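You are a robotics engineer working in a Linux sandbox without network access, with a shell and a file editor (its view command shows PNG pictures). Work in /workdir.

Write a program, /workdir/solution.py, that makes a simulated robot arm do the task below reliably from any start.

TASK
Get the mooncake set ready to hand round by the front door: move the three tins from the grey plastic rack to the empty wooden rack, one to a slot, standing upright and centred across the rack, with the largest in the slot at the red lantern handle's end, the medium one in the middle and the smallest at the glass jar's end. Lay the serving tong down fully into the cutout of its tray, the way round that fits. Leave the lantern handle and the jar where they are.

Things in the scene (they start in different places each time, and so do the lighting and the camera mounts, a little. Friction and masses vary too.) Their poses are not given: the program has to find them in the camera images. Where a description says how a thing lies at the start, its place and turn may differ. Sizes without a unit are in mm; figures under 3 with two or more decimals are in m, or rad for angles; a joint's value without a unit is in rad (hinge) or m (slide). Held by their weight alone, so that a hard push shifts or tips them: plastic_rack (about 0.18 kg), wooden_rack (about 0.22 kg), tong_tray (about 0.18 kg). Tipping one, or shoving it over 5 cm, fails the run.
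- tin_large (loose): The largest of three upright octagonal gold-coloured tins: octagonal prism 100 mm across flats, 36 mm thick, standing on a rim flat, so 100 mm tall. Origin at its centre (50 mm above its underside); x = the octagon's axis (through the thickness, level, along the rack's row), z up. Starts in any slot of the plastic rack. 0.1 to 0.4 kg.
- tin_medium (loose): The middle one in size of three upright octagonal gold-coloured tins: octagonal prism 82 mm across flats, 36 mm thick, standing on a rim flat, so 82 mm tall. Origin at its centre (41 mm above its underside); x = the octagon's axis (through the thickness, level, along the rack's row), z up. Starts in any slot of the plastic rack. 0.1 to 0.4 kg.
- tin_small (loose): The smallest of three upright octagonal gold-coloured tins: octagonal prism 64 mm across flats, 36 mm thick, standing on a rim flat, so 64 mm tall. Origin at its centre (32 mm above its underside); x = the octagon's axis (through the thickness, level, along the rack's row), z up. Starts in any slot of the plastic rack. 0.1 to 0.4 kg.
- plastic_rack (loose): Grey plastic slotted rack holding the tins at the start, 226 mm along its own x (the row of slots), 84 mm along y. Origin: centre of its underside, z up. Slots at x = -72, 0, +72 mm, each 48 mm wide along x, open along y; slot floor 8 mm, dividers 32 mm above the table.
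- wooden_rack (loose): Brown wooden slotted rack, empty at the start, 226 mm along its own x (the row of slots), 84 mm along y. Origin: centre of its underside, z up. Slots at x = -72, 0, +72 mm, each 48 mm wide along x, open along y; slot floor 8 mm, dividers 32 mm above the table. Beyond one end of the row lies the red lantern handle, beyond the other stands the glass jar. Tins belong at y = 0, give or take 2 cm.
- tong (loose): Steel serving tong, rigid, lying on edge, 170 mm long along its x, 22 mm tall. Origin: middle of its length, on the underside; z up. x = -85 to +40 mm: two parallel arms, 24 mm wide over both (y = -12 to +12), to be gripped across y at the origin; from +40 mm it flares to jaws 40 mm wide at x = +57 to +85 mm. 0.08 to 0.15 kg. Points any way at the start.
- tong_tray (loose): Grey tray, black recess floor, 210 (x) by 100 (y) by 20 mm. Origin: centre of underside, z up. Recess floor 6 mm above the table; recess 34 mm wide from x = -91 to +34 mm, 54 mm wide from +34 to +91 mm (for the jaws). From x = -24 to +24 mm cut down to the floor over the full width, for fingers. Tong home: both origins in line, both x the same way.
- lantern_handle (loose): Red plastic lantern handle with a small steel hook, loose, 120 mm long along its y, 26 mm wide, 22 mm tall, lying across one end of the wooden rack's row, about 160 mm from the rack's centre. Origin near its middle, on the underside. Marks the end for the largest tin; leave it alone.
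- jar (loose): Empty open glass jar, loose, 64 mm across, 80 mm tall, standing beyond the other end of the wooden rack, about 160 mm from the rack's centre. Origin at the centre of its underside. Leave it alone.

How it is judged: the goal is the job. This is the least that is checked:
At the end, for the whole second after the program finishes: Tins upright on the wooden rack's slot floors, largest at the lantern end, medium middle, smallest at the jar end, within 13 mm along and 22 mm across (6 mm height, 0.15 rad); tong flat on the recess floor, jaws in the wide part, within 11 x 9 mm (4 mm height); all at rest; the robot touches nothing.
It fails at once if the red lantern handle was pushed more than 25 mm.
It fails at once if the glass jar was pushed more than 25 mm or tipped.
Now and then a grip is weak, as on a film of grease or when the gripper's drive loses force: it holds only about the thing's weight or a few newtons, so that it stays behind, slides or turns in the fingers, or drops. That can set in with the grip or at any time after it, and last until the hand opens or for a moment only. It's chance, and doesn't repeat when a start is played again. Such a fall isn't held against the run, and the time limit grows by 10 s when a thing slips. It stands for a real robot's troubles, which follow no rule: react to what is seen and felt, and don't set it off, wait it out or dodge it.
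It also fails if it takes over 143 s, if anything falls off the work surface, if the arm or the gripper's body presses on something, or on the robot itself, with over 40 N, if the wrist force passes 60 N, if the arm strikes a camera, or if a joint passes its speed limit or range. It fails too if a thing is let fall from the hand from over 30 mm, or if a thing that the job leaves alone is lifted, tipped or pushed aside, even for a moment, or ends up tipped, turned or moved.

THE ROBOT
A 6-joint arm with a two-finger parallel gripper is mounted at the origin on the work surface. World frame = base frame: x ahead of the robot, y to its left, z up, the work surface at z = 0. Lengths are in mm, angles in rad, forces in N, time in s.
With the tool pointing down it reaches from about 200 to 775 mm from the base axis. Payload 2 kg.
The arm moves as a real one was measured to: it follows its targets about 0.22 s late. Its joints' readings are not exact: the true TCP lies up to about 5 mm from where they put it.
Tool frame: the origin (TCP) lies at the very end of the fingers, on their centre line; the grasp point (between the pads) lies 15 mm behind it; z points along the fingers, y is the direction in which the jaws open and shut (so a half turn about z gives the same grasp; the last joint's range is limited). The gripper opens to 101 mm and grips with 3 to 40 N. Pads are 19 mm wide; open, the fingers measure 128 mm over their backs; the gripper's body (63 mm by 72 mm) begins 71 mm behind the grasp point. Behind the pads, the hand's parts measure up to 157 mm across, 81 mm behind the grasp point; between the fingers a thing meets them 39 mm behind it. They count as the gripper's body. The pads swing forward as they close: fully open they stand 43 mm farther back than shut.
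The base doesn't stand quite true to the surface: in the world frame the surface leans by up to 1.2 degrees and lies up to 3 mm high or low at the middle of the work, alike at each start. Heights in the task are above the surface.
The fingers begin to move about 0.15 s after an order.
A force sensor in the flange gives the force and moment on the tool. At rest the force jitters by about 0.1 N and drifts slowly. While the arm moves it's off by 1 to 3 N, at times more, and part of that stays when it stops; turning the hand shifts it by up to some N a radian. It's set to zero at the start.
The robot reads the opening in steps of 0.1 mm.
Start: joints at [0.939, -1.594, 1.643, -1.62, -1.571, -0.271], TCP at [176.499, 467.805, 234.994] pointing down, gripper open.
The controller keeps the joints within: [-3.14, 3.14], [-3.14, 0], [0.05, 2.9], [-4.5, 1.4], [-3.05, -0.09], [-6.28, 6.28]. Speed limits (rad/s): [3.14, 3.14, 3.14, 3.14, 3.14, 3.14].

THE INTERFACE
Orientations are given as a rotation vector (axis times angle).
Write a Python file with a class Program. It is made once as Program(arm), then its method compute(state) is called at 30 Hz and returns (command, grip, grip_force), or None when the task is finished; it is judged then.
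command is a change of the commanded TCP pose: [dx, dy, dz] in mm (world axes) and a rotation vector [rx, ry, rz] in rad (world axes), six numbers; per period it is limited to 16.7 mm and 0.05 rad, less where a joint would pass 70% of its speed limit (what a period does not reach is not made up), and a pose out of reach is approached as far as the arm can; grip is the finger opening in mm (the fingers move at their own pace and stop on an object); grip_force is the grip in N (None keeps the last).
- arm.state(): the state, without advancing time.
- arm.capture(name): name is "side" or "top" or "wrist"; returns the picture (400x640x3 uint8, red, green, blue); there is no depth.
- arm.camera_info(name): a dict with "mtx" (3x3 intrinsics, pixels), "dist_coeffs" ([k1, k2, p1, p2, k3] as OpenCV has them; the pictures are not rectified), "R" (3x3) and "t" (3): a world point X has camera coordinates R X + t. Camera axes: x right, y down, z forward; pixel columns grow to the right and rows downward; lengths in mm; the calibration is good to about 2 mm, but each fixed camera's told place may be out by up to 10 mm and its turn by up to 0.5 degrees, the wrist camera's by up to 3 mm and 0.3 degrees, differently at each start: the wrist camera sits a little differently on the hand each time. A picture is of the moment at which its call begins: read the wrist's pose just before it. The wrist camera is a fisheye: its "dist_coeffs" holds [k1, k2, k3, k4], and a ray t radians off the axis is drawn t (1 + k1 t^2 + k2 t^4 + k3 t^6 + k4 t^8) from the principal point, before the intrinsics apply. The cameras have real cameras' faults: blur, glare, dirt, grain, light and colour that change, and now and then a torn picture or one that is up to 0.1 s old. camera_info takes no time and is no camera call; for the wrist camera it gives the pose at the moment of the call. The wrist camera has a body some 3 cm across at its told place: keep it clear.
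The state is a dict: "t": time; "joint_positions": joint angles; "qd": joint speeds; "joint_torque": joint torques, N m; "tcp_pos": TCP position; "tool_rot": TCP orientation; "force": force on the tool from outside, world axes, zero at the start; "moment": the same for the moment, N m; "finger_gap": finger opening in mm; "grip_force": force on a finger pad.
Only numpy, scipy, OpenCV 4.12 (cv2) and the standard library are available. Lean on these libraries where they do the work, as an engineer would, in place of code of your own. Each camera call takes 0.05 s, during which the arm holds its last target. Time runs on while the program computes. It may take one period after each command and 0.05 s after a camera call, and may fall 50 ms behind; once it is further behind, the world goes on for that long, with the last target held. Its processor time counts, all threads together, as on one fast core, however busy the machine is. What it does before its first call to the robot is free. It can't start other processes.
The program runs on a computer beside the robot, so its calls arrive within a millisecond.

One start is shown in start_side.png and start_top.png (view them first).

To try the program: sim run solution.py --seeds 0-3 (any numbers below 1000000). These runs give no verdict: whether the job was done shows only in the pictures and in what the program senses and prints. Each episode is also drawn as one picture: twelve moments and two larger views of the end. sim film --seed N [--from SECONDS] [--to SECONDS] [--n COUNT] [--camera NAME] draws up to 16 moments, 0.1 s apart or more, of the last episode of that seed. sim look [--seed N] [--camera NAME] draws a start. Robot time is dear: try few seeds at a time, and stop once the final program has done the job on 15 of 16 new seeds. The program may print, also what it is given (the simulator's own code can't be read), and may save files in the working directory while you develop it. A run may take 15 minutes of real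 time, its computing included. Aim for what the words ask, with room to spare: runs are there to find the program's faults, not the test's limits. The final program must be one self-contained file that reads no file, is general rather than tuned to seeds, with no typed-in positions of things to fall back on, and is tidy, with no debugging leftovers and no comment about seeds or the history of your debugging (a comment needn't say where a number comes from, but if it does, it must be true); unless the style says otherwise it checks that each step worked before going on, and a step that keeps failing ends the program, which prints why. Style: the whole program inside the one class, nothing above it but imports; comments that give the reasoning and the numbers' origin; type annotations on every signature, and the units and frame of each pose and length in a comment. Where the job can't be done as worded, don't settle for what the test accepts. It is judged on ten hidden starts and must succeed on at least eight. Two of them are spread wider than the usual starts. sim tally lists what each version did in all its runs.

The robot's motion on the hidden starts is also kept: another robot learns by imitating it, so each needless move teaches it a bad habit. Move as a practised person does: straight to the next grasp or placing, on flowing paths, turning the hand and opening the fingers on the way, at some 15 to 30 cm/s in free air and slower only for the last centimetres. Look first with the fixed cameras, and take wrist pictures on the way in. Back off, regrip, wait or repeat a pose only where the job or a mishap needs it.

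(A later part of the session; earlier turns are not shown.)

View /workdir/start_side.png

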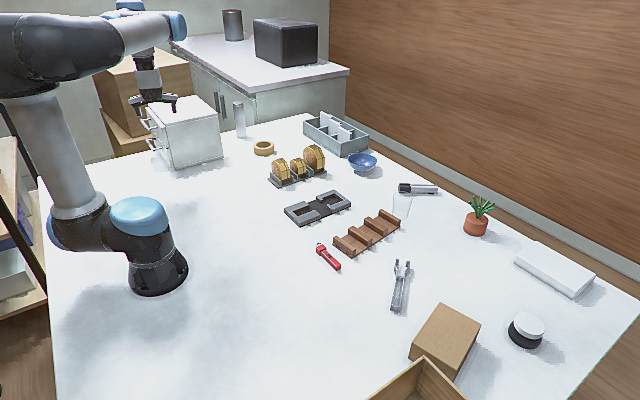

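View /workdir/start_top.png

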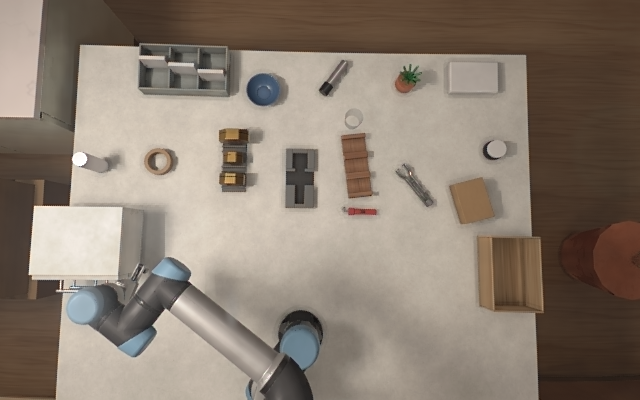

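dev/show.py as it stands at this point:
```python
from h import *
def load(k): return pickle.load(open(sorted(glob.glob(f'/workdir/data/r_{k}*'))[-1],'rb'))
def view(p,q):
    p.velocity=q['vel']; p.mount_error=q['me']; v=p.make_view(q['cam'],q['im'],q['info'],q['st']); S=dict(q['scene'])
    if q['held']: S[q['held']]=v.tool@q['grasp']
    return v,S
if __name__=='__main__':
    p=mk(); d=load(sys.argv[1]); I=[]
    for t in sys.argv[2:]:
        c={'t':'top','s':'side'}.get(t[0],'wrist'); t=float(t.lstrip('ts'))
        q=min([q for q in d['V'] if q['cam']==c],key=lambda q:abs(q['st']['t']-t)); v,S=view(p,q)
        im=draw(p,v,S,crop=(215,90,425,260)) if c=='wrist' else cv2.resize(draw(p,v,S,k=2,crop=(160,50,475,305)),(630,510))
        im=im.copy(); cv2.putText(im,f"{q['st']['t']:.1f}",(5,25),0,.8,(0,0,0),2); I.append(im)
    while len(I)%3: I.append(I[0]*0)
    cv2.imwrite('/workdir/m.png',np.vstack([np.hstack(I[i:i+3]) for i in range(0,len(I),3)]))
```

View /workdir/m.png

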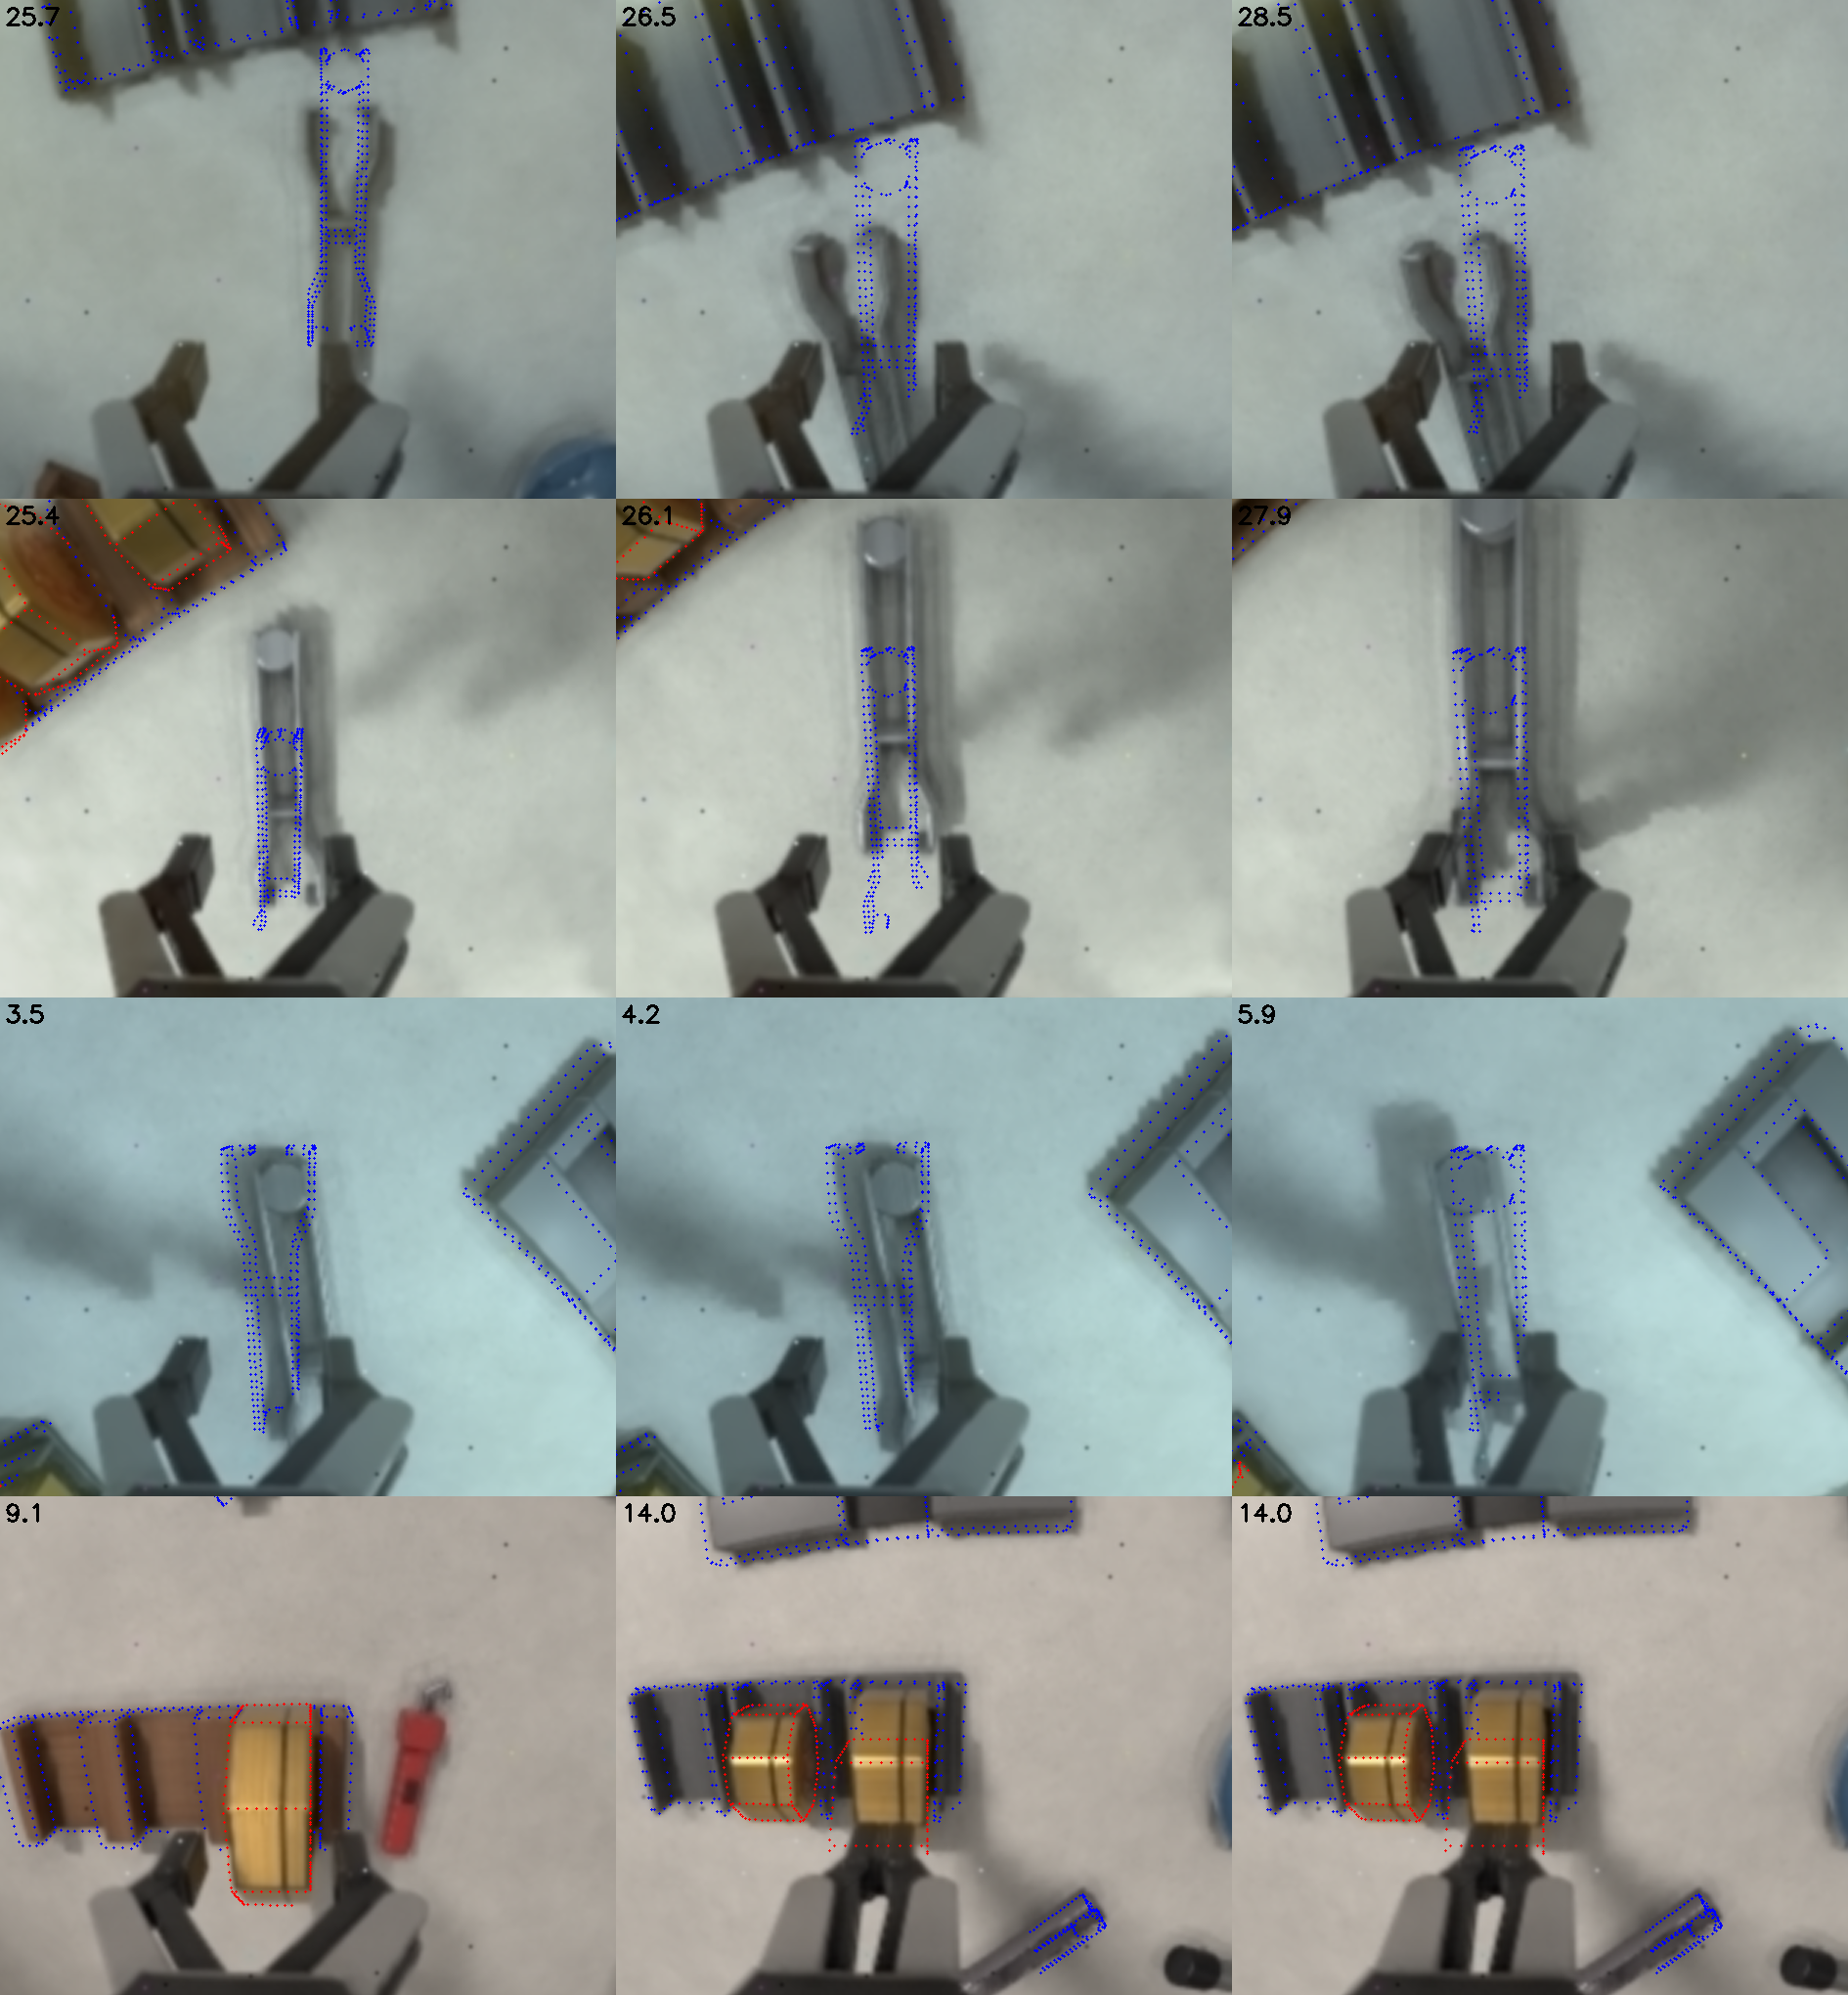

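```bash
cd /workdir; cat > dev/t5.py <<'E'
from show import *
p=mk(); rows=[]
def rect(v,T,hx,hy,z=22,k=1.):
    x,y=np.meshgrid(np.arange(-hx,hx+.1,1/k),np.arange(-hy,hy+.1,1/k))
    u=p.project(v,p.apply(T,np.c_[x.ravel(),y.ravel(),np.full(x.size,z)]))[0].reshape(*x.shape,2).astype('f4')
    return cv2.remap(v.image,u,None,cv2.INTER_CUBIC)
for f in sorted(glob.glob('data/r_*')):
    d=pickle.load(open(f,'rb')); Q=[q for q in d['V'] if q['cam']=='wrist' and 'tong' in q['scene']]
    T0=None; row=[]
    C=[]
    for q in Q:
        v,S=view(p,q)
        if T0 is None: T0=S['tong']
        if np.hypot(*(v.tool-T0)[:2,3])<60 and not q['held']: C.append(v)
    if not C: continue
    for v in (C[0],C[min(len(C)-1,2)]):
        im=rect(v,T0,120,45,k=2); g=np.log(im.mean(2)+10)
        r=cv2.morphologyEx(g,cv2.MORPH_TOPHAT,cv2.getStructuringElement(cv2.MORPH_ELLIPSE,(15,15)))
        row+= [im[...,::-1],np.dstack([r*900]*3)]
    rows.append(np.hstack(row))
cv2.imwrite('m.png',np.clip(np.vstack(rows),0,255).astype('u1'))
E
python3 dev/t5.py
```

View /workdir/m.png

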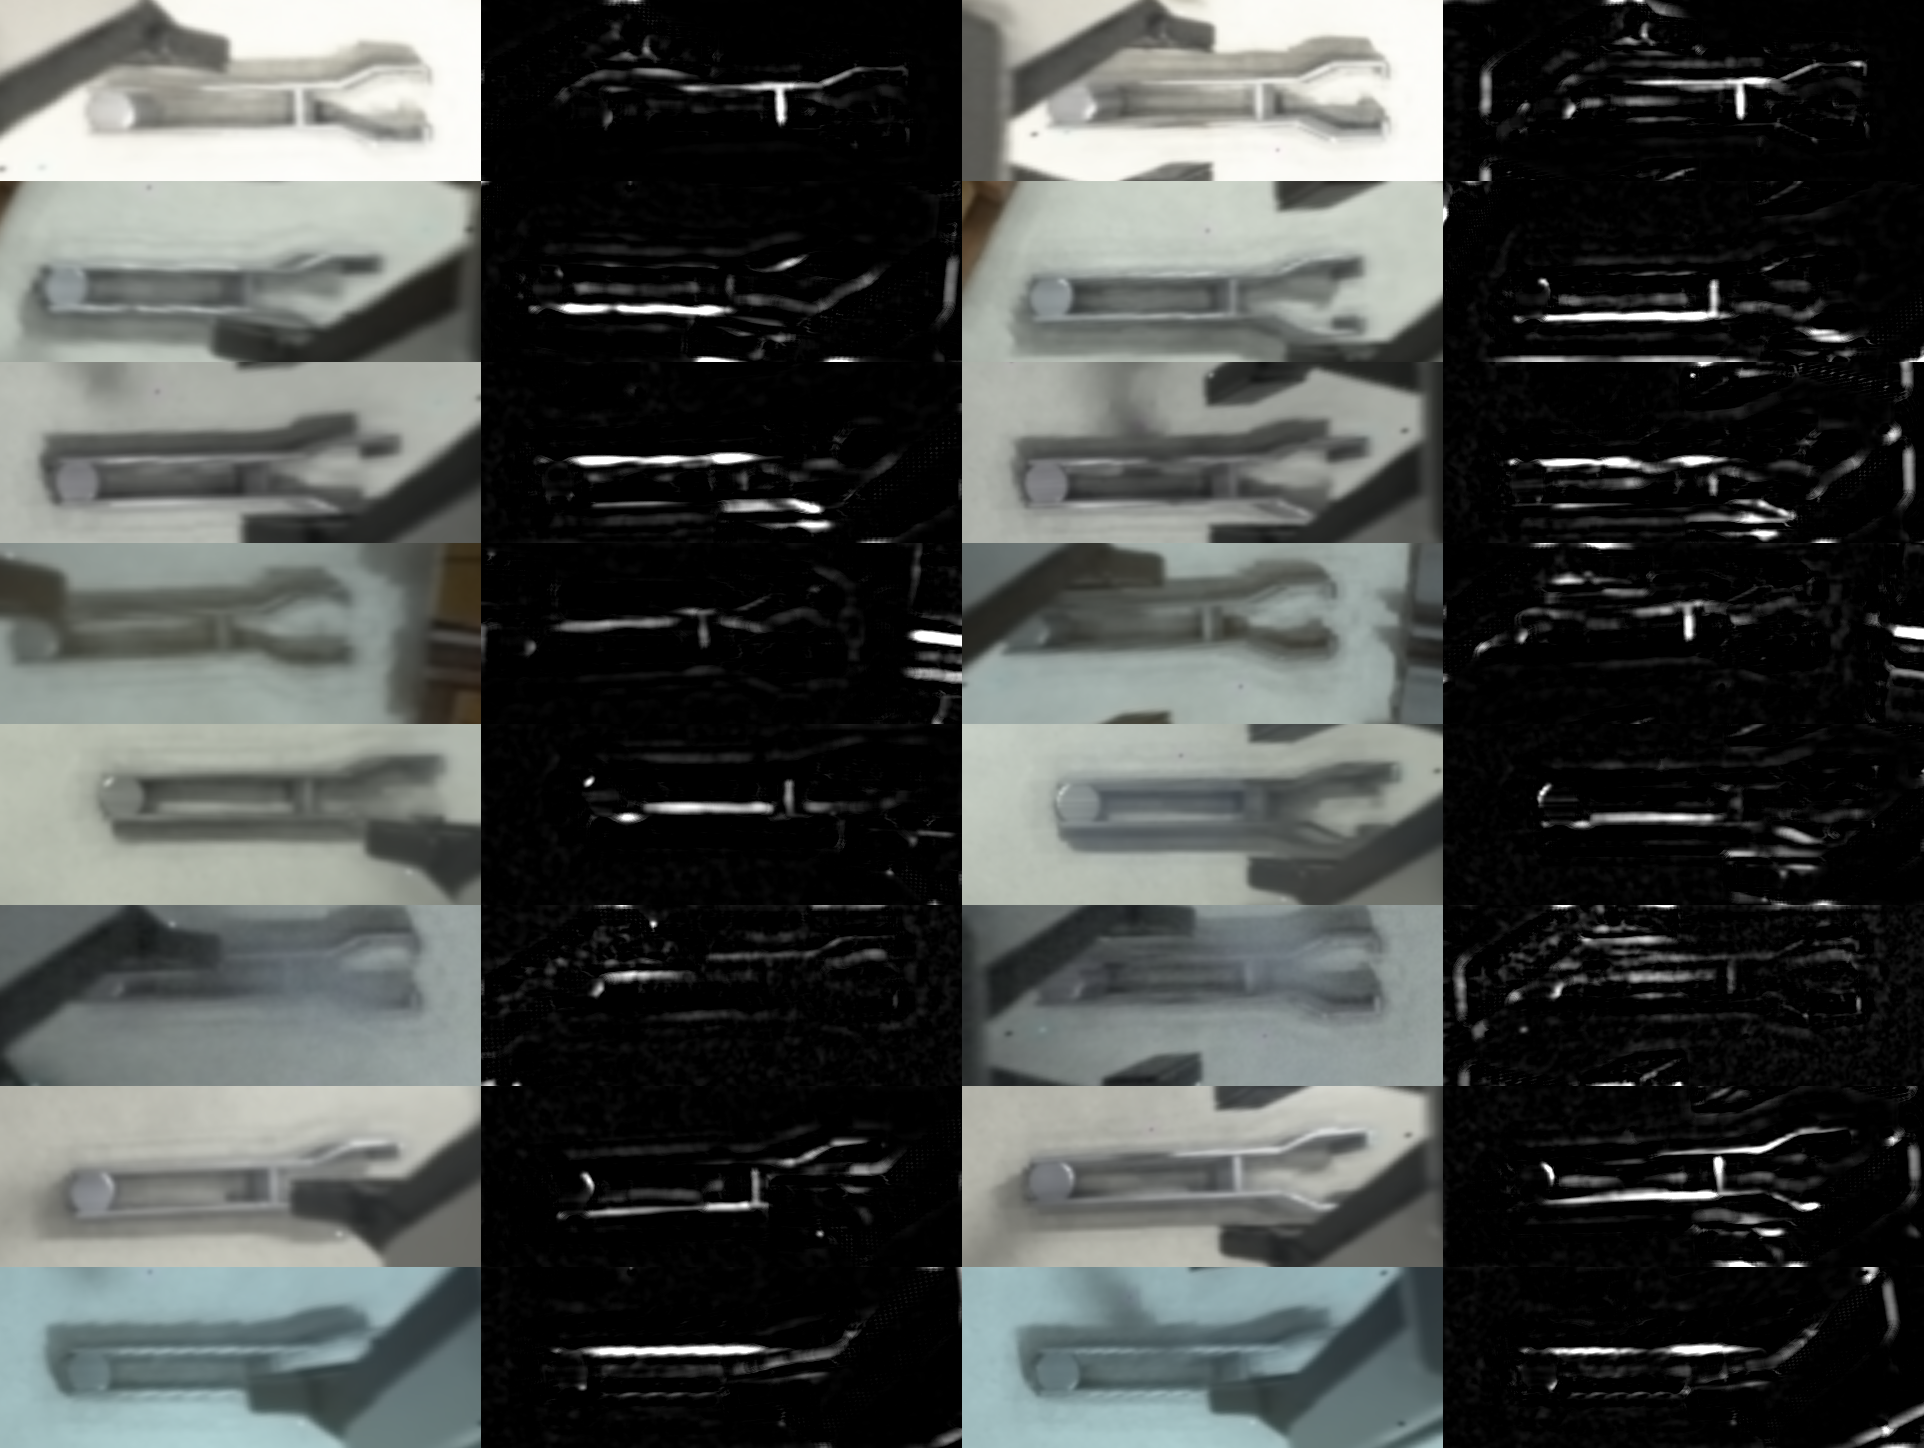

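```bash
cd /workdir; cat > dev/t6.py <<'E'
from show import *
p=mk()
def band(g,s1=1.0,s2=3.0): return cv2.GaussianBlur(g,(0,0),s1)-cv2.GaussianBlur(g,(0,0),s2)
def templ():
    k=4; im=np.zeros((61*k,201*k),'f4'); P=lambda a:np.rint((np.array(a,float)+(100.5,30.5))*k-.5).astype('i4')
    cv2.fillPoly(im,[P([(-85,-14),(42,-14),(57,-21),(83,-21),(83,21),(57,21),(42,14),(-85,14)])],-.25)
    cv2.fillPoly(im,[P([(-80,-11),(28,-11),(28,11),(-80,11)])],-.6)
    for s in(-1,1): cv2.polylines(im,[P([(-85,s*11),(40,s*11),(57,s*19),(83,s*19)])],False,.2,int(2.5*k))
    cv2.circle(im,P((-74,0)).tolist(),int(10.5*k),.2,-1); cv2.rectangle(im,P((16,-10)).tolist(),P((20,10)).tolist(),.5,-1)
    return band(cv2.resize(im,(201,61),interpolation=cv2.INTER_AREA),1.2)
TM=templ()
def rect(v,T,hx,hy):
    x,y=np.meshgrid(np.arange(-hx,hx+1,4),np.arange(-hy,hy+1,4)); P=p.apply(T,np.c_[x.ravel(),y.ravel(),np.full(x.size,22)])
    up=lambda a:cv2.warpAffine(a.reshape(*x.shape,-1).astype('f4'),4*np.eye(2,3),(2*hx+1,2*hy+1))
    g=np.log(cv2.remap(v.image,up(p.project(v,P)[0]),None,cv2.INTER_CUBIC).mean(2).clip(0)+10)
    m=cv2.erode(up(p.visible(v,P,{})),np.ones((5,5)))
    b=band(g); b=b/np.sqrt(cv2.GaussianBlur(b*b,(0,0),6)+.008**2)
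    return b*m,m,g
def find(v,T,TM=TM,rng=np.linspace(-.15,.15,13)):
    f,m,g=rect(v,T,136,72); R=[]
    for a in rng:
        M=cv2.getRotationMatrix2D((136,72),np.degrees(a),1)
        s=cv2.matchTemplate(cv2.warpAffine(f,M,f.shape[::-1]),TM,cv2.TM_CCORR)/np.abs(TM).sum(); R.append(s)
    R=np.array(R); k,i,j=np.unravel_index(R.argmax(),R.shape); best=R.max()
    o=R.copy(); o[:,max(0,i-5):i+6,max(0,j-5):j+6]=0
    return T@p.frame((0,0,0),rng[k])@p.frame((j-36,i-42,0)),best,o.max()
if __name__=='__main__':
  A=0;W=0;G=0;I=[]
  for f in sorted(glob.glob('data/r_*')):
    d=pickle.load(open(f,'rb')); Q=[q for q in d['V'] if q['cam']=='wrist' and 'tong' in q['scene']]; T0=Q[0]['scene']['tong']; print(f); n=0
    for q in Q:
        v,S=view(p,q)
        if np.hypot(*(v.tool-T0)[:2,3])<170 and not q['held'] and np.hypot(*(S['tong']-T0)[:2,3])<80 and n<7:
            n+=1; t=time.time(); T,b,o=find(v,T0); t=time.time()-t; fl=find(v,T0@p.frame((0,0,0),np.pi))[1]
            print(f"  {q['st']['t']:.1f} z{v.tool[2,3]:.0f} v{np.hypot(*q['vel'][:2]):.0f}",ps(np.linalg.inv(T0)@T),f'{b:.2f} o{o:.2f} f{fl:.2f} {t*1e3:.0f}ms')
            ff,m,g=rect(v,T,100,32); A=A+ff;W=W+m;G=G+(g-np.median(g))*m
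            if n in(2,4): I.append(cv2.resize(np.exp(g),None,fx=3,fy=3)); [cv2.line(I[-1],(int((x+100.5)*3),0),(int((x+100.5)*3),200),0,1) for x in(-85,18,85)]
  u=lambda a:cv2.resize(a,None,fx=9,fy=9,interpolation=cv2.INTER_CUBIC)
  im=np.vstack([u(128+100*A/(W+.1)),u(200+250*G/(W+.1)),u(128+400*TM)])
  for x in(-85,0,18,85): cv2.line(im,(int((x+100.5)*9),0),(int((x+100.5)*9),2000),0,1)
  cv2.imwrite('m.png',im.clip(0,255).astype('u1')); I+=[I[0]*0]*3; cv2.imwrite('a.png',np.vstack([np.hstack(I[i:i+3]) for i in range(0,len(I)-3,3)]).clip(0,255).astype('u1'))
E
OMP_NUM_THREADS=1 python3 dev/t6.py
```

View /workdir/m.png

View /workdir/a.png

```text
data/r_218102.73.pkl
  3.1 z117 v190 [13.0 10.0 0.0 -0.0] 0.38 o0.19 f0.24 31ms
  3.4 z102 v190 [7.0 0.0 0.0 -0.0] 0.35 o0.20 f0.21 29ms
  3.6 z80 v116 [11.2 8.7 0.0 -1.4] 0.63 o0.38 f0.39 26ms
  3.9 z55 v17 [10.2 6.7 0.0 -1.4] 0.55 o0.33 f0.33 25ms
  4.1 z34 v5 [10.4 7.5 0.0 -2.9] 0.43 o0.30 f0.29 27ms
data/r_218226.41.pkl
  16.7 z93 v25 [-37.7 35.3 0.0 4.3] 0.03 o0.03 f0.03 26ms
  24.6 z76 v41 [-36.0 2.0 0.0 -0.0] 0.09 o0.08 f0.04 24ms
  24.8 z94 v133 [-36.0 -12.0 0.0 -0.0] 0.28 o0.25 f0.15 24ms
  25.2 z94 v293 [-14.2 8.6 0.0 1.4] 0.66 o0.55 f0.45 25ms
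  25.4 z81 v129 [-8.0 10.0 0.0 -0.0] 0.77 o0.52 f0.50 23ms
  25.6 z79 v71 [-2.0 12.0 0.0 -0.0] 0.73 o0.54 f0.51 26ms
  25.9 z75 v106 [-7.0 12.0 0.0 -0.0] 0.77 o0.52 f0.46 25ms
data/r_218229.29.pkl
  2.6 z118 v245 [-9.7 11.2 0.0 -1.4] 0.32 o0.30 f0.21 24ms
  2.8 z95 v152 [-7.7 13.2 0.0 -1.4] 0.53 o0.45 f0.43 23ms
  3.0 z71 v45 [-3.6 15.1 0.0 -1.4] 0.53 o0.40 f0.40 24ms
  3.2 z49 v16 [-4.0 15.0 0.0 -0.0] 0.51 o0.38 f0.38 24ms
data/r_218233.43.pkl
  10.2 z152 v279 [-26.9 2.0 0.0 -4.3] 0.37 o0.30 f0.27 26ms
  10.7 z152 v239 [-24.9 4.6 0.0 -1.4] 0.30 o0.28 f0.29 25ms
  10.9 z142 v108 [35.6 6.7 0.0 4.3] 0.20 o0.20 f0.26 23ms
  11.1 z124 v38 [30.0 8.0 0.0 0.0] 0.18 o0.17 f0.23 24ms
  11.3 z105 v11 [34.0 7.0 0.0 0.0] 0.14 o0.13 f0.18 23ms
  18.0 z133 v279 [-29.0 0.5 0.0 -2.9] 0.53 o0.38 f0.29 24ms
  18.4 z135 v252 [32.7 -18.1 0.0 -8.6] 0.16 o0.16 f0.20 23ms
data/r_218238.62.pkl
  2.7 z111 v206 [6.0 0.8 0.0 -1.4] 0.35 o0.31 f0.28 24ms
  2.9 z88 v159 [14.7 -11.4 0.0 -1.4] 0.38 o0.26 f0.26 24ms
  3.1 z65 v39 [11.7 -10.3 0.0 -1.4] 0.51 o0.39 f0.38 24ms
  3.3 z44 v13 [10.8 -9.3 0.0 -1.4] 0.47 o0.39 f0.38 24ms
data/r_218276.78.pkl
  10.3 z152 v278 [-14.0 -15.0 0.0 0.0] 0.63 o0.40 f0.37 24ms
  10.8 z152 v277 [-22.0 1.0 0.0 0.0] 0.18 o0.16 f0.09 23ms
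data/r_218295.75.pkl
  2.6 z112 v233 [9.8 -3.5 0.0 -2.9] 0.23 o0.20 f0.24 24ms
  2.8 z88 v132 [5.8 -9.1 0.0 -1.4] 0.37 o0.27 f0.29 24ms
  3.0 z64 v51 [5.8 -7.1 0.0 -1.4] 0.41 o0.27 f0.28 25ms
  3.2 z43 v18 [5.6 -7.3 0.0 -2.9] 0.33 o0.25 f0.31 24ms
  3.5 z31 v4 [6.3 -10.8 0.0 1.4] 0.29 o0.21 f0.29 23ms
data/r_218304.79.pkl
  2.9 z109 v248 [-2.3 -6.9 0.0 -2.9] 0.59 o0.42 f0.42 25ms
  3.1 z87 v132 [-0.8 4.0 0.0 -2.9] 0.55 o0.42 f0.43 25ms
  3.3 z65 v45 [-1.0 -2.0 0.0 -1.4] 0.68 o0.48 f0.48 23ms
  3.5 z44 v7 [-0.0 -1.0 0.0 -1.4] 0.62 o0.37 f0.40 23ms
data/r_218311.80.pkl
  2.9 z107 v223 [-5.0 8.0 0.0 -0.0] 0.37 o0.35 f0.28 24ms
  3.1 z85 v137 [-2.0 7.0 0.0 -0.0] 0.52 o0.44 f0.44 26ms
  3.3 z63 v35 [1.0 7.0 0.0 -0.0] 0.54 o0.46 f0.49 25ms
  3.5 z43 v10 [2.0 7.0 0.0 -0.0] 0.49 o0.43 f0.42 26ms
  3.8 z31 v3 [1.0 8.0 0.0 -0.0] 0.41 o0.40 f0.38 23ms
  4.0 z28 v1 [1.0 8.0 0.0 -0.0] 0.41 o0.40 f0.37 23ms
  4.2 z27 v0 [1.0 8.0 0.0 -0.0] 0.42 o0.40 f0.38 24ms
```

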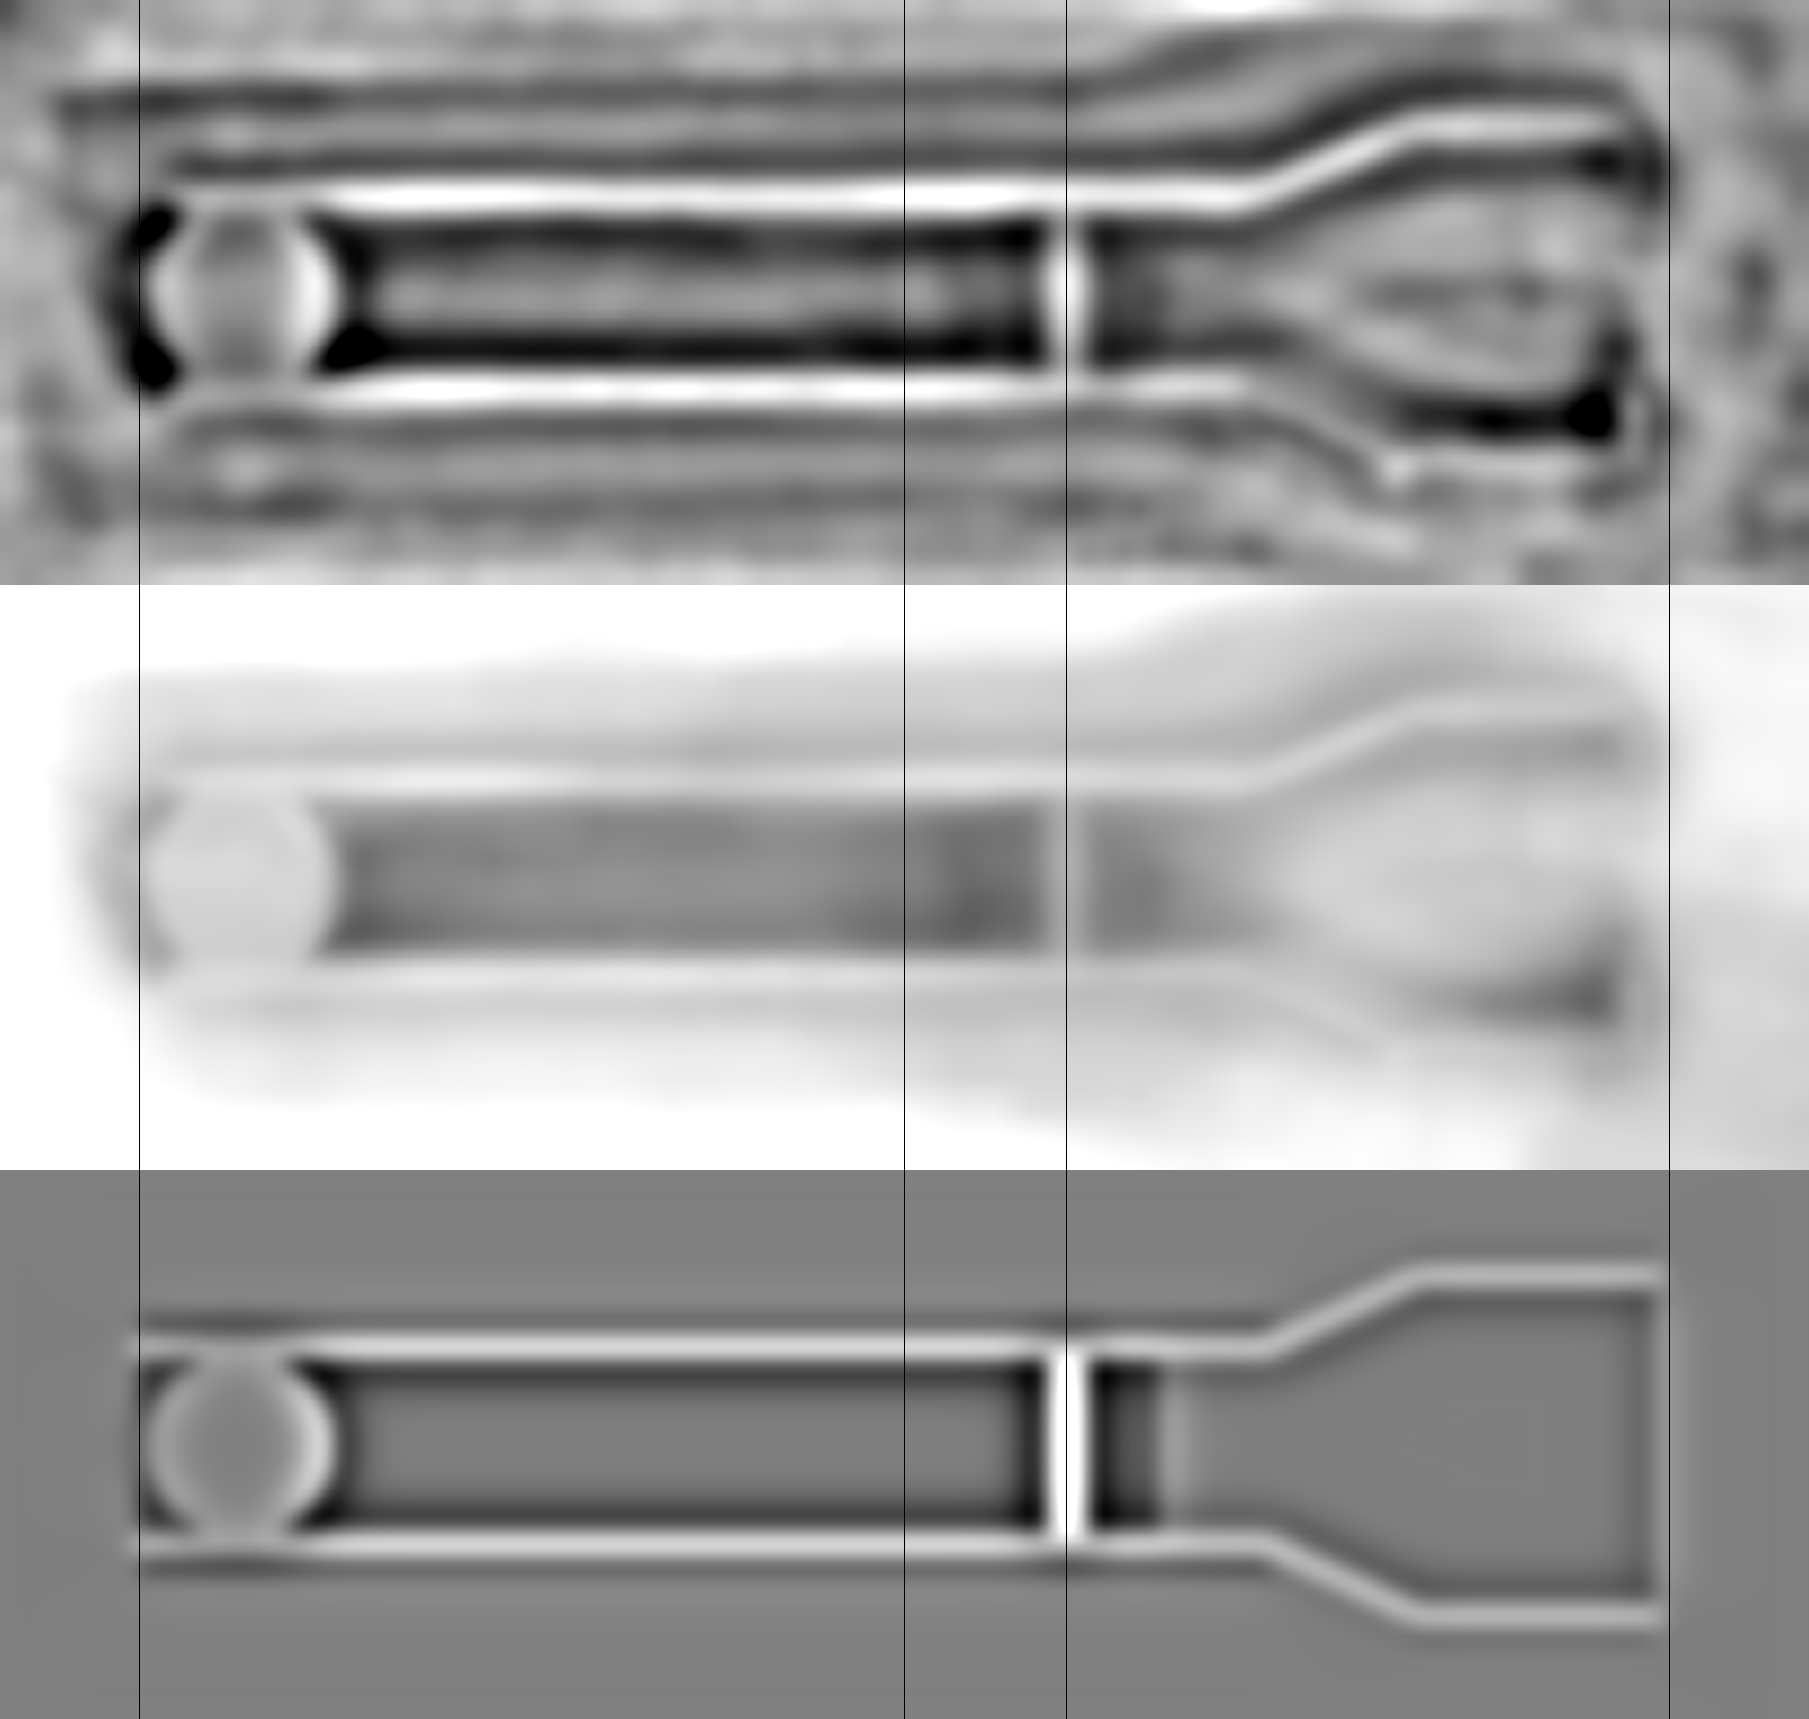

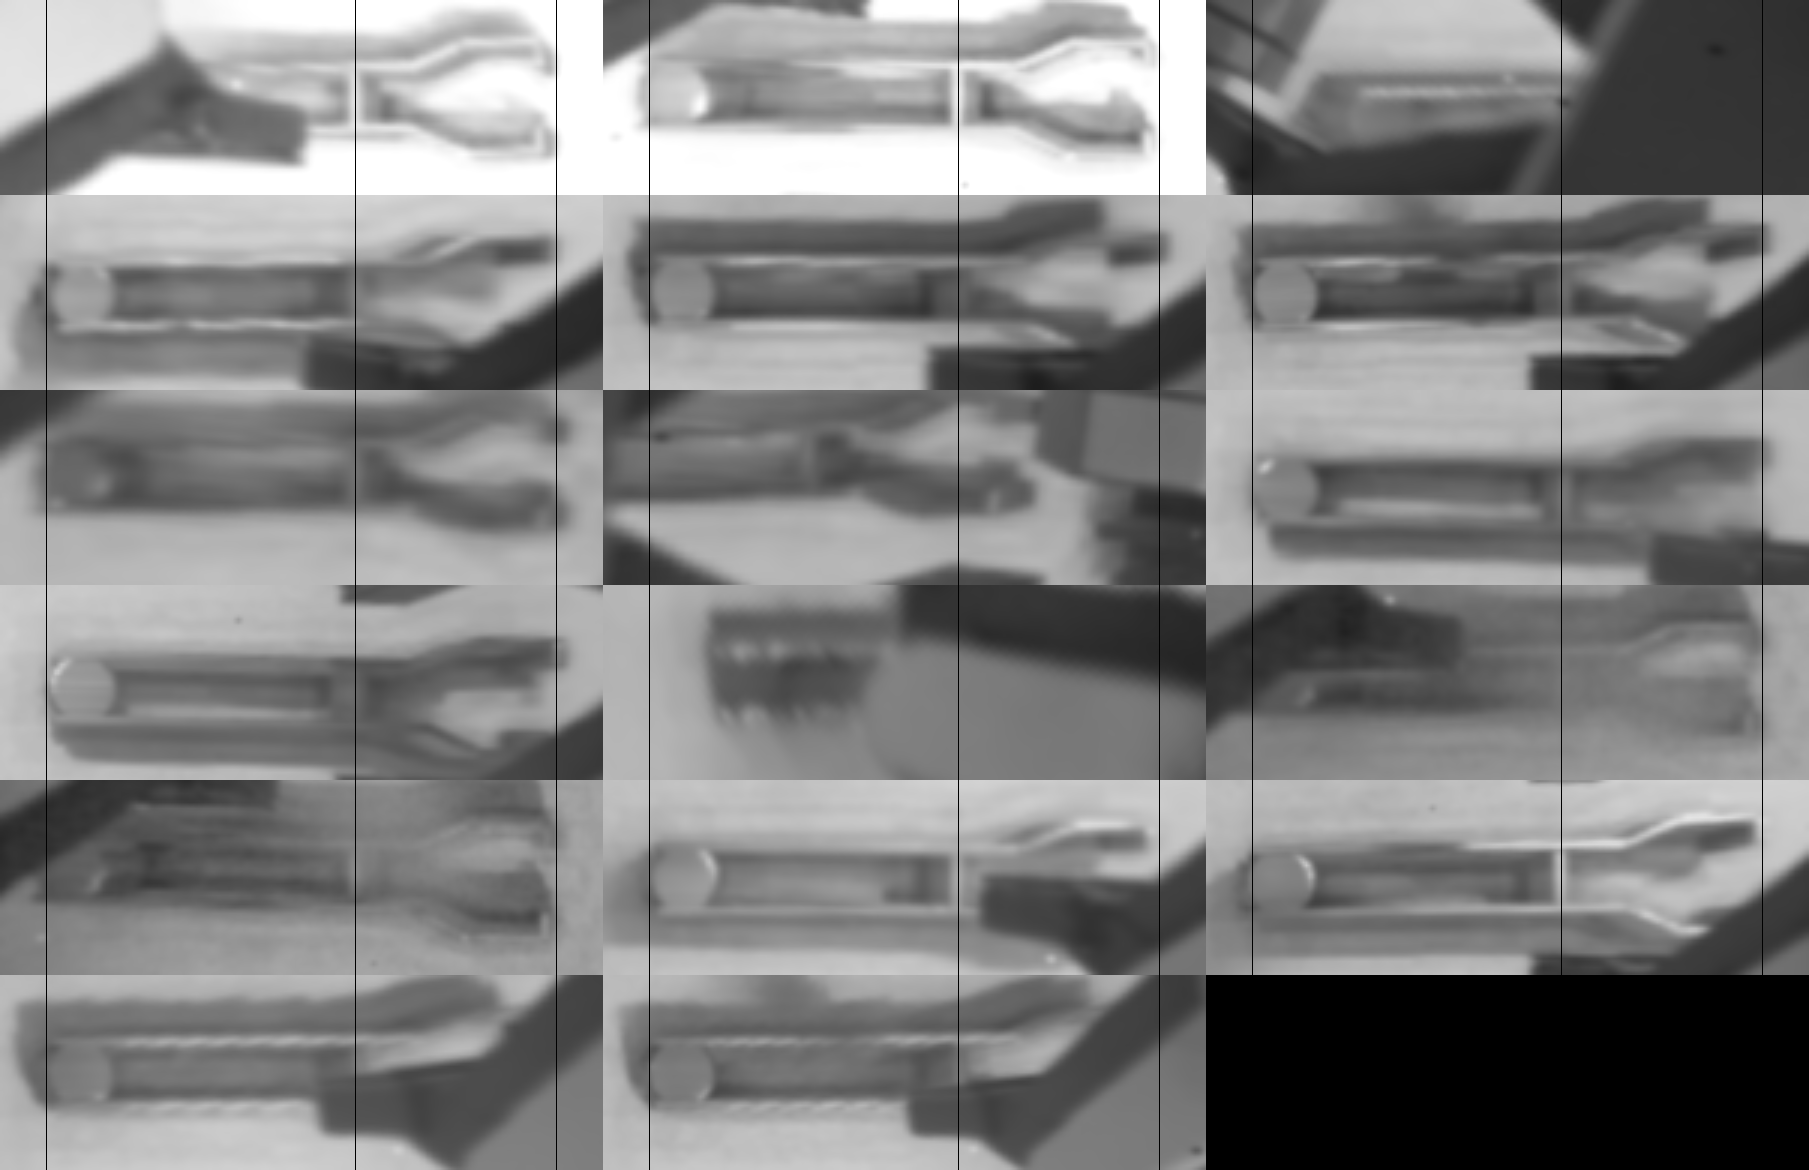

